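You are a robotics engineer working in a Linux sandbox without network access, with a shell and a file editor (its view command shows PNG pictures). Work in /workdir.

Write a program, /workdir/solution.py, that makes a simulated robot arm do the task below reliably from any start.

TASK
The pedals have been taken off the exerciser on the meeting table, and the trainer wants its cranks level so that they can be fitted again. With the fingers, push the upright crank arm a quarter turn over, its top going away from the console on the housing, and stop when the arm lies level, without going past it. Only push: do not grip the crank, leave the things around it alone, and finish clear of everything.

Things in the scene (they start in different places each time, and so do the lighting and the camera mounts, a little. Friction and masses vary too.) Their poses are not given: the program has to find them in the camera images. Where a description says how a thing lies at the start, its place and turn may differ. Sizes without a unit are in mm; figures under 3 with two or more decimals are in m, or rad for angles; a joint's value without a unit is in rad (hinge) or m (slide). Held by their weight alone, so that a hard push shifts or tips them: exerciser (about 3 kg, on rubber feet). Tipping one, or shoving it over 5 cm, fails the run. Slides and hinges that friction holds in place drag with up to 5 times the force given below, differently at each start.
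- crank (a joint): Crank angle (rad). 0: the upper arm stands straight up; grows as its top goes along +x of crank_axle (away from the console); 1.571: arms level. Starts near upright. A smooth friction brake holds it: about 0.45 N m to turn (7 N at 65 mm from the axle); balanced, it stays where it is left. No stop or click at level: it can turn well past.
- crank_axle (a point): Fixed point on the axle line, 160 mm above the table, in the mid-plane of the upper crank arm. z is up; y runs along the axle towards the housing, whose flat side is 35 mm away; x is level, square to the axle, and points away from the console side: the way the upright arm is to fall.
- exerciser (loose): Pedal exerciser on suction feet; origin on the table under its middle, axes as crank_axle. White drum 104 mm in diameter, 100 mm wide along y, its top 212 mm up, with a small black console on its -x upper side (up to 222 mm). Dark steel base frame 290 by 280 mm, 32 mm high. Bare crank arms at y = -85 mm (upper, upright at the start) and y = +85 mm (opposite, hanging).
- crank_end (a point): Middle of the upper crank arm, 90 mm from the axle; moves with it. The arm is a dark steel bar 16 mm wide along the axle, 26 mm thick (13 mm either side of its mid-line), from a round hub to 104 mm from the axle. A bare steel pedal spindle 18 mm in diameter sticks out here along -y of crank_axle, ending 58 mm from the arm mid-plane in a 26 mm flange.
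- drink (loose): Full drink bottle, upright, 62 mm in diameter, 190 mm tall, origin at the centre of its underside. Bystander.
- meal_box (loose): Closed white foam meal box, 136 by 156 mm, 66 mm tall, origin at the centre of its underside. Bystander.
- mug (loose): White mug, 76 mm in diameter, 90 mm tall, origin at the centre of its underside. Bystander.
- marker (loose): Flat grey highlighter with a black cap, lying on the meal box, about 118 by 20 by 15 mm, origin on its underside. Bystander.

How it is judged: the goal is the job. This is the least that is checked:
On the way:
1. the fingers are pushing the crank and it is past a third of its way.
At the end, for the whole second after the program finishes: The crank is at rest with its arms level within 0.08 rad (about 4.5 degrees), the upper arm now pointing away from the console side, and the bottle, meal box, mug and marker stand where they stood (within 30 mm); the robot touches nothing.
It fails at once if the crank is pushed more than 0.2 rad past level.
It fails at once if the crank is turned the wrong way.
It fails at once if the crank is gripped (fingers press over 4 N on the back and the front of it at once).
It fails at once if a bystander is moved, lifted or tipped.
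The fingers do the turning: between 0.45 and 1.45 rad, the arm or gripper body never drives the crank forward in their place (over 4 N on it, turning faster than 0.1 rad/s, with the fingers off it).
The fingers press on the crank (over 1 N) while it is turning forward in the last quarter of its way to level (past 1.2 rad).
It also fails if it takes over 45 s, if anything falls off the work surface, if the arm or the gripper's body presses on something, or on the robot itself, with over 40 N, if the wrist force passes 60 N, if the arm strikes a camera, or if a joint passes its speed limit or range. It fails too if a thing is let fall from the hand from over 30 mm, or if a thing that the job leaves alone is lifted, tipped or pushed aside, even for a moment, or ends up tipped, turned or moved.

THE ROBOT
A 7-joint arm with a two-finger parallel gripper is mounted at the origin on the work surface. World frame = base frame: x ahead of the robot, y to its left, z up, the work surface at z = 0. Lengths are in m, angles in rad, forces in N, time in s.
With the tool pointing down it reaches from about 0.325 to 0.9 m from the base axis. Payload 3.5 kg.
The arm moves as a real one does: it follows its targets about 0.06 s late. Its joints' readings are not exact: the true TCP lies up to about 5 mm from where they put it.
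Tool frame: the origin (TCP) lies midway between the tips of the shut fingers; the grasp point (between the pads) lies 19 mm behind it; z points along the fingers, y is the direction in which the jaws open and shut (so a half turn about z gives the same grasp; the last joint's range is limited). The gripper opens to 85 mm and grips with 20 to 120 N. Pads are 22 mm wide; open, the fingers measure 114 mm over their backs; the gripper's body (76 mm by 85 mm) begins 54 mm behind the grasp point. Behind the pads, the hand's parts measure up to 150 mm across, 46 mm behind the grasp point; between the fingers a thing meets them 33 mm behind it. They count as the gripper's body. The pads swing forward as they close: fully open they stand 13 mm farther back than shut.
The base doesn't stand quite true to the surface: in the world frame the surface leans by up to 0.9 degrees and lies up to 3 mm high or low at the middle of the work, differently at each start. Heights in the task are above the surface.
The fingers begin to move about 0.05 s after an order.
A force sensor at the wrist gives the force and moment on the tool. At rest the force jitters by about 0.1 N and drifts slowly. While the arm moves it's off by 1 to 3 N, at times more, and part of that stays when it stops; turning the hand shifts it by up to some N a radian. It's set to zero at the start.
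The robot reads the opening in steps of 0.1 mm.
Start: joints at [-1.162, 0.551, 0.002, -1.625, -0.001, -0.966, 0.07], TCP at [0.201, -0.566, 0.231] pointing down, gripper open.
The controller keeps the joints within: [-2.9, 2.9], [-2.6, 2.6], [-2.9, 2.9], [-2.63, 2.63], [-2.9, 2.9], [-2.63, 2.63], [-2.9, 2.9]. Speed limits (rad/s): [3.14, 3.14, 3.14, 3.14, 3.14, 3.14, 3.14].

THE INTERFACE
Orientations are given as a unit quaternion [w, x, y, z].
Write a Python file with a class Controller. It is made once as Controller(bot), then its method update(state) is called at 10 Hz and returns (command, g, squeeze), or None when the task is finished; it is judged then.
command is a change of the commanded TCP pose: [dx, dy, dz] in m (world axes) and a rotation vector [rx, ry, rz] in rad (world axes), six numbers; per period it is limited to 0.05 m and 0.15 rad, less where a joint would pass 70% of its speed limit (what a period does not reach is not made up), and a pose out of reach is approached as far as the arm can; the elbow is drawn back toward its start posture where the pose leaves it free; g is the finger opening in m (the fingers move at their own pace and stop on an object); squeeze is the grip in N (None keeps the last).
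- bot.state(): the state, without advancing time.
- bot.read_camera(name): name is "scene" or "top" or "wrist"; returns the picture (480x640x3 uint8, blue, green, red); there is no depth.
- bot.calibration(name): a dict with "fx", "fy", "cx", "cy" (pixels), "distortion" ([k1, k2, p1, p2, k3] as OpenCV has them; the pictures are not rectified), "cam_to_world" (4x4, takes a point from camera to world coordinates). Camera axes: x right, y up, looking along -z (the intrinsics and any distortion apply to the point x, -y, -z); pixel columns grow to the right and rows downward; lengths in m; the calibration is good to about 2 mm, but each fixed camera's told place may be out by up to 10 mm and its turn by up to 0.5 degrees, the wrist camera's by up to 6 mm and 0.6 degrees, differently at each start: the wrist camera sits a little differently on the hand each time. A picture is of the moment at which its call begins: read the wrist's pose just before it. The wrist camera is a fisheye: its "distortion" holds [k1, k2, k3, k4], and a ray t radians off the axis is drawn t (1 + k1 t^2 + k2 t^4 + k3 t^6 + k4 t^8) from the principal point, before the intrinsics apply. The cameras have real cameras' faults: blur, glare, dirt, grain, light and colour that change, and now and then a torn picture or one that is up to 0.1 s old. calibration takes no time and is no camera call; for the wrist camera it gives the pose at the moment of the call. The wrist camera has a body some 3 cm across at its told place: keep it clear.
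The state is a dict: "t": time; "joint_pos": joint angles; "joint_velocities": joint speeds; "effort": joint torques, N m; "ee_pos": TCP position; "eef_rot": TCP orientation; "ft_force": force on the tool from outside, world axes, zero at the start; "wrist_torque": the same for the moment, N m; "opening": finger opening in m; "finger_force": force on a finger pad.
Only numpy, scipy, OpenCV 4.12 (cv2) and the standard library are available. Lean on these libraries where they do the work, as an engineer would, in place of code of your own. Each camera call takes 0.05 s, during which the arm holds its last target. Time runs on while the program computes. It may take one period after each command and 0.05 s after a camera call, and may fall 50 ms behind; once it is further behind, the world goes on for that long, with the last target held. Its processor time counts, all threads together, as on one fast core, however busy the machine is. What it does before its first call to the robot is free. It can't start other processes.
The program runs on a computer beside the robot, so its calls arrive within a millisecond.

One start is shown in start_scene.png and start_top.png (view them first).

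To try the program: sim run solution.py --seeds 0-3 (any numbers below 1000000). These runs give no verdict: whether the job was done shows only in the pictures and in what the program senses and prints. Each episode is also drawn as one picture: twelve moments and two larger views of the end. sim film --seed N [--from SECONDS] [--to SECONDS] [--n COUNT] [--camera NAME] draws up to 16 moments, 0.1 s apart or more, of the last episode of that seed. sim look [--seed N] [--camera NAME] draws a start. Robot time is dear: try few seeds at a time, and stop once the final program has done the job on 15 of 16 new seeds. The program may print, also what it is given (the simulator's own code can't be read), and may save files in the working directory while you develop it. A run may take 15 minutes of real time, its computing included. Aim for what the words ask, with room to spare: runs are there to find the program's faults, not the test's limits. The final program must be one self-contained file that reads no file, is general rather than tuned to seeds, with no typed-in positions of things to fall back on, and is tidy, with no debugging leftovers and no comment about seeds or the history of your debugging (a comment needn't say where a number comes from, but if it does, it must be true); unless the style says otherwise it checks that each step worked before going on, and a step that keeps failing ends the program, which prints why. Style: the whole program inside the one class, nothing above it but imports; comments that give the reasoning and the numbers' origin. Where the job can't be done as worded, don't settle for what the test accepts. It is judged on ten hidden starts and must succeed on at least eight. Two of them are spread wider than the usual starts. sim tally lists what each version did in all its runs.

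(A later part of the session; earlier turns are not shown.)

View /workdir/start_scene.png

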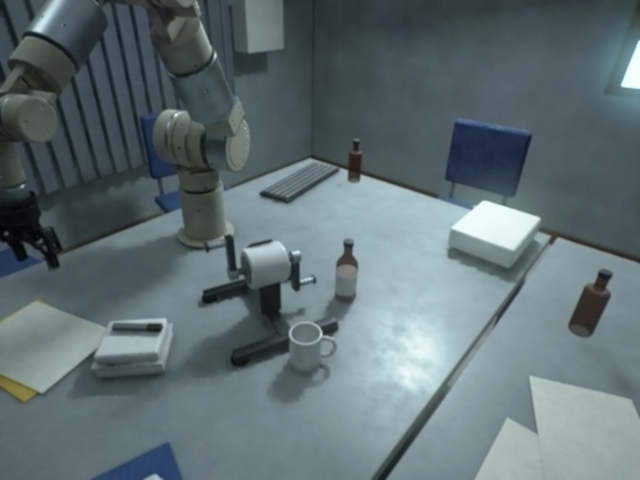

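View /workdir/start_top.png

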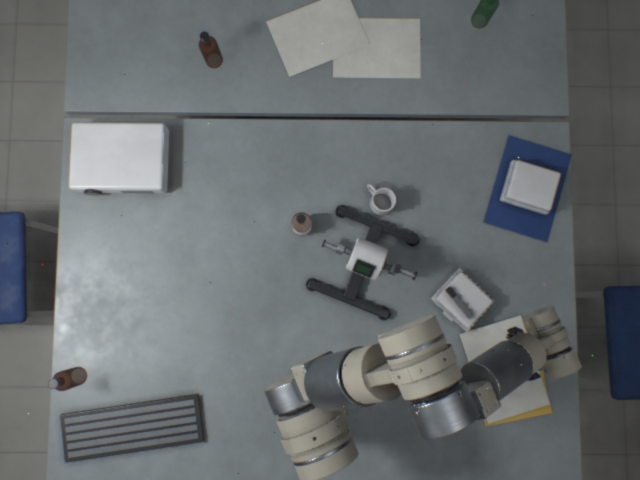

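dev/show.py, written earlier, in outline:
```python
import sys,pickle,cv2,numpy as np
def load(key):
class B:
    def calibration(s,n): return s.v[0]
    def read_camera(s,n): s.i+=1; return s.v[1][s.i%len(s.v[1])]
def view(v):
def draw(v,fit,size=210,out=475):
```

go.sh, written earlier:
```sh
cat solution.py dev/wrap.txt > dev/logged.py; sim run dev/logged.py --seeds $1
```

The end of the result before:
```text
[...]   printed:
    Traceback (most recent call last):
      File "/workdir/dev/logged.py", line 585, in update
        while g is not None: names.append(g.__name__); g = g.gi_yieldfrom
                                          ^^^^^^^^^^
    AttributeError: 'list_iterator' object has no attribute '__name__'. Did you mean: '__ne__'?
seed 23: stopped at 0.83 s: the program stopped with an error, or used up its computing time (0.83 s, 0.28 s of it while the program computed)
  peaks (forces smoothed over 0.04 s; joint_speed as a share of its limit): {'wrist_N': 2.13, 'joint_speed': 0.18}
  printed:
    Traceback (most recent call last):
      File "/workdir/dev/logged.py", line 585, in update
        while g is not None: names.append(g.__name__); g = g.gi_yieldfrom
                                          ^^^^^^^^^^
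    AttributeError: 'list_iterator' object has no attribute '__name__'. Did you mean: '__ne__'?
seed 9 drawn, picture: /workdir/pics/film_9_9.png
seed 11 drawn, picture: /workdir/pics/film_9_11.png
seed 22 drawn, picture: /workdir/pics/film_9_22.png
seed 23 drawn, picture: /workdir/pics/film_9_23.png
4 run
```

```bash
cd /workdir; sed -i "s/while g is not None: names/while hasattr(g, 'gi_yieldfrom'): names/" dev/wrap.txt; sh dev/go.sh 9,11,22,23
```

```text
seed 9: ran (29.56 s, 1.11 s of it while the program computed)
  peaks (forces smoothed over 0.04 s; joint_speed as a share of its limit): {'wrist_N': 18.44, 'joint_speed': 0.39}
  printed:
      t 4.2 n 1 True [0.72 0.78] [ 0.579  -0.0674 -0.0004 -0.001   0.0084  0.625   0.1302  0.      0.     -0.0002  0.0036 -0.0039 -0.0012]
      t 8.6 n 3 True [0.73 0.79] [ 0.5745 -0.0649 -0.0003  0.0035  0.0123  0.629   0.1341 -0.0019  0.0018  0.0004 -0.0023 -0.0029 -0.0054]
    Crank at 0.134 rad (level is 1.571).
      expected 1.420
      t 19.6 n 1 True [0.68 0.78] [ 0.5741 -0.063   0.0016  0.0026  0.0086  0.6317  1.4022 -0.0019  0.0018  0.0004 -0.0023 -0.0029 -0.0054]
    Crank at 1.402 rad (level is 1.571).
      expected 1.585
      t 26.7 n 1 True [0.72 0.75] [ 0.5743 -0.063   0.0016  0.0028  0.0085  0.6318  1.5497 -0.0019  0.0018  0.0004 -0.0023 -0.0029 -0.0054]
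      t 27.6 n 2 True [0.74 0.72] [ 0.575  -0.0639  0.0023  0.0034  0.008   0.6283  1.5435 -0.0019  0.0018  0.0004 -0.0023 -0.0029 -0.0054]
    Crank at 1.544 rad (level is 1.571).
    saved 0.37444
seed 11: ran (30.51 s, 0.71 s of it while the program computed)
  peaks (forces smoothed over 0.04 s; joint_speed as a share of its limit): {'wrist_N': 22.82, 'joint_speed': 0.42}
  printed:
      t 4.7 n 1 True [0.66 0.86] [ 0.463  -0.0329 -0.0044 -0.0058 -0.0006 -0.426  -0.2107  0.      0.0006 -0.0019  0.0011 -0.0036 -0.0011]
      t 9.7 n 3 True [0.7  0.86] [ 0.4665 -0.0295 -0.004  -0.0068 -0.0022 -0.4215 -0.2096 -0.0014 -0.0015 -0.0023  0.003  -0.0088 -0.0038]
    Crank at -0.210 rad (level is 1.571).
      expected 1.420
      t 21.7 n 1 True [0.72 0.74] [ 0.4691 -0.0263 -0.0032 -0.0063 -0.0038 -0.4261  1.4249 -0.0014 -0.0015 -0.0023  0.003  -0.0088 -0.0038]
    Crank at 1.425 rad (level is 1.571).
      expected 1.547
      t 28.8 n 1 True [0.72 0.77] [ 0.4689 -0.026  -0.0035 -0.0059 -0.0032 -0.422   1.5579 -0.0014 -0.0015 -0.0023  0.003  -0.0088 -0.0038]
    Crank at 1.558 rad (level is 1.571).
    saved 0.33443
seed 22: ran (29.39 s, 0.69 s of it while the program computed)
  peaks (forces smoothed over 0.04 s; joint_speed as a share of its limit): {'wrist_N': 17.38, 'joint_speed': 0.41}
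  printed:
      t 4.5 n 1 True [0.63 0.76] [ 0.4984 -0.0537 -0.0024 -0.0012  0.0002  0.1437 -0.0112  0.      0.0003 -0.001   0.0001 -0.0008 -0.0003]
      t 9.5 n 3 True [0.65 0.76] [ 0.497  -0.053  -0.0021 -0.0001  0.0054  0.1451 -0.0145  0.0005  0.0001 -0.0009 -0.0015 -0.0033 -0.0017]
    Crank at -0.014 rad (level is 1.571).
      expected 1.418
      t 20.6 n 1 True [0.57 0.77] [ 0.4969 -0.0514 -0.0008 -0.0037  0.0048  0.1468  1.4238  0.0005  0.0001 -0.0009 -0.0015 -0.0033 -0.0017]
    Crank at 1.424 rad (level is 1.571).
      expected 1.556
      t 27.6 n 1 True [0.58 0.78] [ 0.4972 -0.0514 -0.0007 -0.0048  0.0027  0.1473  1.558   0.0005  0.0001 -0.0009 -0.0015 -0.0033 -0.0017]
    Crank at 1.558 rad (level is 1.571).
    saved 0.35518
seed 23: ran (30.12 s, 0.62 s of it while the program computed)
  peaks (forces smoothed over 0.04 s; joint_speed as a share of its limit): {'wrist_N': 16.91, 'joint_speed': 0.38}
  printed:
      t 5.2 n 1 True [0.68 0.76] [ 0.6269  0.1555  0.0035 -0.0059 -0.0017 -0.5601  0.0861  0.     -0.0004  0.0015  0.0019 -0.0031 -0.0009]
      t 9.7 n 3 True [0.69 0.78] [ 0.6269  0.156   0.004  -0.0101 -0.0032 -0.5604  0.0885 -0.0003  0.0004  0.002   0.0052 -0.0046 -0.0028]
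    Crank at 0.089 rad (level is 1.571).
      expected 1.420
      t 20.8 n 1 True [0.59 0.78] [ 0.6279  0.1569  0.0045 -0.0128 -0.0028 -0.5738  1.3871 -0.0003  0.0004  0.002   0.0052 -0.0046 -0.0028]
    Crank at 1.387 rad (level is 1.571).
      expected 1.585
      t 28.3 n 1 True [0.59 0.75] [ 0.6276  0.1573  0.0038 -0.0158 -0.0007 -0.5701  1.5546 -0.0003  0.0004  0.002   0.0052 -0.0046 -0.0028]
    Crank at 1.555 rad (level is 1.571).
    saved 0.35293
seed 9 drawn, picture: /workdir/pics/film_13_9.png
seed 11 drawn, picture: /workdir/pics/film_13_11.png
seed 22 drawn, picture: /workdir/pics/film_13_22.png
seed 23 drawn, picture: /workdir/pics/film_13_23.png
4 run
```

```bash
cd /workdir; python3 dev/show.py f 0.37444 0.33443 0.35518 0.35293 | awk '/^0\.3/{n++} n<=2'
cat > dev/scene.py <<'E'
# independent check: fit the same model to the final scene picture; compare first and last top pictures
import sys; sys.path.insert(0,'dev')
from show import *
def pin(view,rays): return cv2.projectPoints(rays,np.zeros(3),np.zeros(3),view['matrix'],view['distortion'])[0][:,0]
c.to_pixels=pin; out=[]
for key in sys.argv[1:]:
    rec,log,fits=pickle.load(open(f'data/run_{key}.pkl','rb'))
    cal=[x for k,n,x in rec if (k,n)==('cal','scene')][-1]; im=[x for k,n,x in rec if (k,n)==('img','scene')]
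    w=view([cal,im]); w['tcp']=np.array([0,1e4]); f=fits[-1][2]; c.fit=f.copy(); c.fit[7:]=0
    sp=c.SPREAD.copy(); sp[2]=.011; sp[7:]=1e-5; sp[3:5]=.005
    c.search_place(w,[0],.021); p=c.fit.copy(); c.refine([w],sp,p,with_crank=False); c.search_crank([w],np.arange(1.2,1.9,.02)); c.refine([w],sp,p,reaches=(2,2,1.5))
    s=[x[2] for x in fits if x[1]==3][-1]
    print(key,'wrist %.3f scene %.3f'%(f[6],c.fit[6]),['%.2f'%x for x in c.shares],'crept mm',(f-s)[:2]*1e3,'yaw %.3f'%(f[5]-s[5]))
    g=c.fit.copy(); g[6]=np.pi/2
    e,uv,n=c.outline(w,g,c.edges[c.edges['turns']==1][::2]); o=(uv.mean(0)-55).astype(int).clip(0,[530,370]); I=cv2.resize(np.median(im,0).astype(np.uint8)[o[1]:o[1]+110,o[0]:o[0]+110],(460,460),interpolation=cv2.INTER_CUBIC)
    for q in np.round((uv-o+.5)*460/110-.5).astype(int): cv2.circle(I,tuple(q.tolist()),1,(0,0,255),-1)
    out.append(I)
out+=[out[0]*0]*(-len(out)%4)
cv2.imwrite('s.png',np.vstack([np.hstack(out[i:i+4]) for i in range(0,len(out),4)]))
E
python3 dev/scene.py 0.37444 0.33443 0.35518 0.35293
```

View /workdir/m.png

View /workdir/s.png

```text
0.37444
11.0 a -0.026 [-26.5 -85.2 255.6] [-0. -0. -0.] tan -0.0 in 0.0 r 95.9
11.3 a 0.052 [-19.  -85.  256.2] [ 0.2  0.  -0. ] tan 0.2 in 0.0 r 95.6
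11.6 a 0.139 [-10.7 -85.  255.8] [ 0.7 -0.1  0.3] tan 0.6 in -0.4 r 94.9
11.9 a 0.179 [ -7.  -85.2 255.1] [ 10.1  -3.9 -14.4] tan 12.5 in 12.3 r 94.3
12.2 a 0.278 [  2.3 -85.5 253.9] [  8.7  -3.7 -15.1] tan 12.5 in 12.1 r 94.0
12.5 a 0.374 [ 11.4 -85.5 252.4] [  7.7  -3.2 -14.4] tan 12.5 in 10.6 r 94.2
12.8 a 0.470 [ 20.3 -85.6 250.2] [  6.7  -2.9 -13.8] tan 12.2 in 9.2 r 94.5
13.1 a 0.566 [ 28.9 -85.6 247.1] [  6.5  -2.5 -13.1] tan 12.5 in 7.5 r 94.9
13.4 a 0.660 [ 37.1 -85.6 243.3] [  5.4  -2.1 -12.6] tan 12.0 in 6.6 r 95.3
13.7 a 0.749 [ 44.6 -85.6 239. ] [  4.2  -1.1 -12.5] tan 11.5 in 6.3 r 95.7
14.0 a 0.839 [ 51.8 -85.7 233.9] [  4.   -1.5 -12.5] tan 12.0 in 5.4 r 96.1
14.3 a 0.932 [ 58.7 -85.7 227.9] [  2.7  -0.9 -12.4] tan 11.6 in 5.2 r 96.5
14.6 a 1.025 [ 65.  -85.8 221.4] [  2.   -0.9 -12.9] tan 12.1 in 5.0 r 96.9
14.9 a 1.117 [ 70.7 -85.8 214.4] [  0.9  -0.7 -12.8] tan 11.9 in 4.8 r 97.3
15.2 a 1.208 [ 75.7 -85.8 206.8] [  0.9  -0.6 -12.4] tan 11.9 in 3.5 r 97.6
15.5 a 1.299 [ 79.9 -85.8 198.9] [  0.4   0.  -12.2] tan 11.8 in 2.9 r 98.0
15.8 a 1.366 [ 82.6 -85.9 192.7] [ -0.4   0.4 -11.9] tan 11.6 in 2.9 r 98.3
16.1 a 1.395 [ 83.6 -85.9 190. ] [ -0.6   0.1 -11.6] tan 11.4 in 2.7 r 98.4
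16.4 a 1.409 [ 84.1 -85.9 188.7] [ -0.7  -0.  -11.7] tan 11.4 in 2.6 r 98.4
16.7 a 1.417 [ 84.3 -85.9 187.9] [ -0.8  -0.  -11.6] tan 11.3 in 2.5 r 98.5
22.0 a 1.364 [ 75.2 -85.7 191.4] [-0. -0. -0.] tan 0.0 in 0.0 r 90.9
22.3 a 1.432 [ 77.9 -85.7 185.5] [ 0.4 -0.2  0.4] tan -0.3 in -0.5 r 91.6
22.6 a 1.497 [ 79.7 -85.9 179.7] [  1.9  -2.7 -11.1] tan 11.2 in -1.1 r 91.9
22.9 a 1.546 [ 80.7 -85.9 175.3] [  1.4  -3.1 -11.3] tan 11.3 in -1.1 r 92.1
23.2 a 1.567 [ 81.1 -85.9 173.3] [  1.2  -3.5 -11.3] tan 11.3 in -1.1 r 92.2
23.5 a 1.577 [ 81.3 -85.9 172.4] [  0.5  -3.7 -11.7] tan 11.7 in -0.5 r 92.2
0.33443
12.0 a -0.370 [-57.8 -85.2 244.6] [-0. -0. -0.] tan -0.0 in 0.0 r 95.8
12.3 a -0.292 [-51.1 -85.1 248.4] [0.1 0.4 0.4] tan 0.2 in -0.3 r 96.2
12.6 a -0.215 [-44.1 -85.3 250.4] [ 2.7 -0.5 -1. ] tan 2.5 in 1.6 r 95.3
12.9 a -0.177 [-40.5 -85.4 251.1] [ 15.9  -3.5 -16.7] tan 12.7 in 19.2 r 94.9
13.2 a -0.080 [-31.5 -85.6 253. ] [ 13.6  -1.5 -12.8] tan 12.5 in 13.9 r 94.4
13.5 a 0.017 [-22.4 -85.5 254.7] [ 11.9  -1.3 -12.5] tan 12.1 in 12.3 r 94.5
13.8 a 0.113 [-13.3 -85.5 255.3] [ 11.   -1.1 -12.4] tan 12.3 in 11.1 r 94.5
14.1 a 0.211 [ -3.9 -85.5 255.2] [ 10.   -0.9 -12.9] tan 12.5 in 10.5 r 94.6
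14.4 a 0.309 [  5.4 -85.5 254.2] [  8.9  -0.8 -13.4] tan 12.5 in 10.1 r 94.7
14.7 a 0.404 [ 14.4 -85.5 252.5] [  8.   -1.1 -13.1] tan 12.5 in 8.8 r 95.0
15.0 a 0.499 [ 23.2 -85.5 249.9] [  6.7  -0.3 -12.6] tan 11.9 in 7.8 r 95.3
15.3 a 0.590 [ 31.4 -85.4 246.7] [  5.8  -1.1 -13. ] tan 12.0 in 7.6 r 95.6
15.6 a 0.685 [ 39.6 -85.4 242.5] [  3.8  -1.1 -13.8] tan 11.7 in 8.3 r 95.9
15.9 a 0.779 [ 47.4 -85.4 237.7] [  3.3  -0.6 -13.2] tan 11.7 in 7.0 r 96.3
16.2 a 0.872 [ 54.6 -85.4 232.1] [  2.1  -0.2 -13.2] tan 11.5 in 6.9 r 96.6
16.5 a 0.963 [ 61.2 -85.3 226. ] [  1.9   0.2 -13.4] tan 12.0 in 6.1 r 96.9
16.8 a 1.055 [ 67.1 -85.3 219.3] [  1.3  -0.3 -13.2] tan 12.2 in 5.4 r 97.2
17.1 a 1.145 [ 72.5 -85.3 212.1] [  0.2  -0.  -12.7] tan 11.6 in 5.0 r 97.5
17.4 a 1.235 [ 77.1 -85.2 204.5] [ -0.1  -0.1 -12.6] tan 11.9 in 4.3 r 97.8
17.7 a 1.323 [ 80.9 -85.2 196.6] [ -1.1   0.1 -12.2] tan 11.6 in 4.0 r 98.0
18.0 a 1.376 [ 82.8 -85.2 191.8] [ -0.5   0.1 -11.2] tan 10.9 in 2.7 r 98.2
18.3 a 1.399 [ 83.6 -85.2 189.6] [ -0.1   0.4 -11. ] tan 10.8 in 1.9 r 98.3
18.6 a 1.411 [ 84.  -85.1 188.5] [  0.2   0.2 -11. ] tan 10.9 in 1.5 r 98.3
24.2 a 1.329 [ 75.7 -86.8 194.8] [-0. -0. -0.] tan 0.0 in 0.0 r 92.5
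24.5 a 1.400 [ 78.2 -86.2 188.6] [ 0.3 -0.5 -0.6] tan 0.6 in -0.2 r 92.8
24.8 a 1.470 [ 79.9 -86.3 182.2] [  3.1  -0.5 -11.6] tan 11.9 in -2.0 r 92.7
25.1 a 1.513 [ 80.9 -86.3 178.4] [  2.   -0.8 -11.1] tan 11.2 in -1.4 r 92.8
25.4 a 1.532 [ 81.2 -86.3 176.6] [  1.9  -0.2 -11.2] tan 11.3 in -1.4 r 92.8
25.7 a 1.541 [ 81.4 -86.3 175.7] [  1.4  -0.4 -11.6] tan 11.7 in -1.0 r 92.8
0.37444 wrist 1.544 scene 1.529 ['0.66', '0.47'] crept mm [0.5 1. ] yaw -0.001
0.33443 wrist 1.558 scene 1.526 ['0.61', '0.73'] crept mm [2.5 3.5] yaw -0.001
0.35518 wrist 1.558 scene 1.557 ['0.59', '0.64'] crept mm [0.2 1.6] yaw 0.002
0.35293 wrist 1.555 scene 1.302 ['0.63', '0.48'] crept mm [0.8 1.3] yaw -0.010
```

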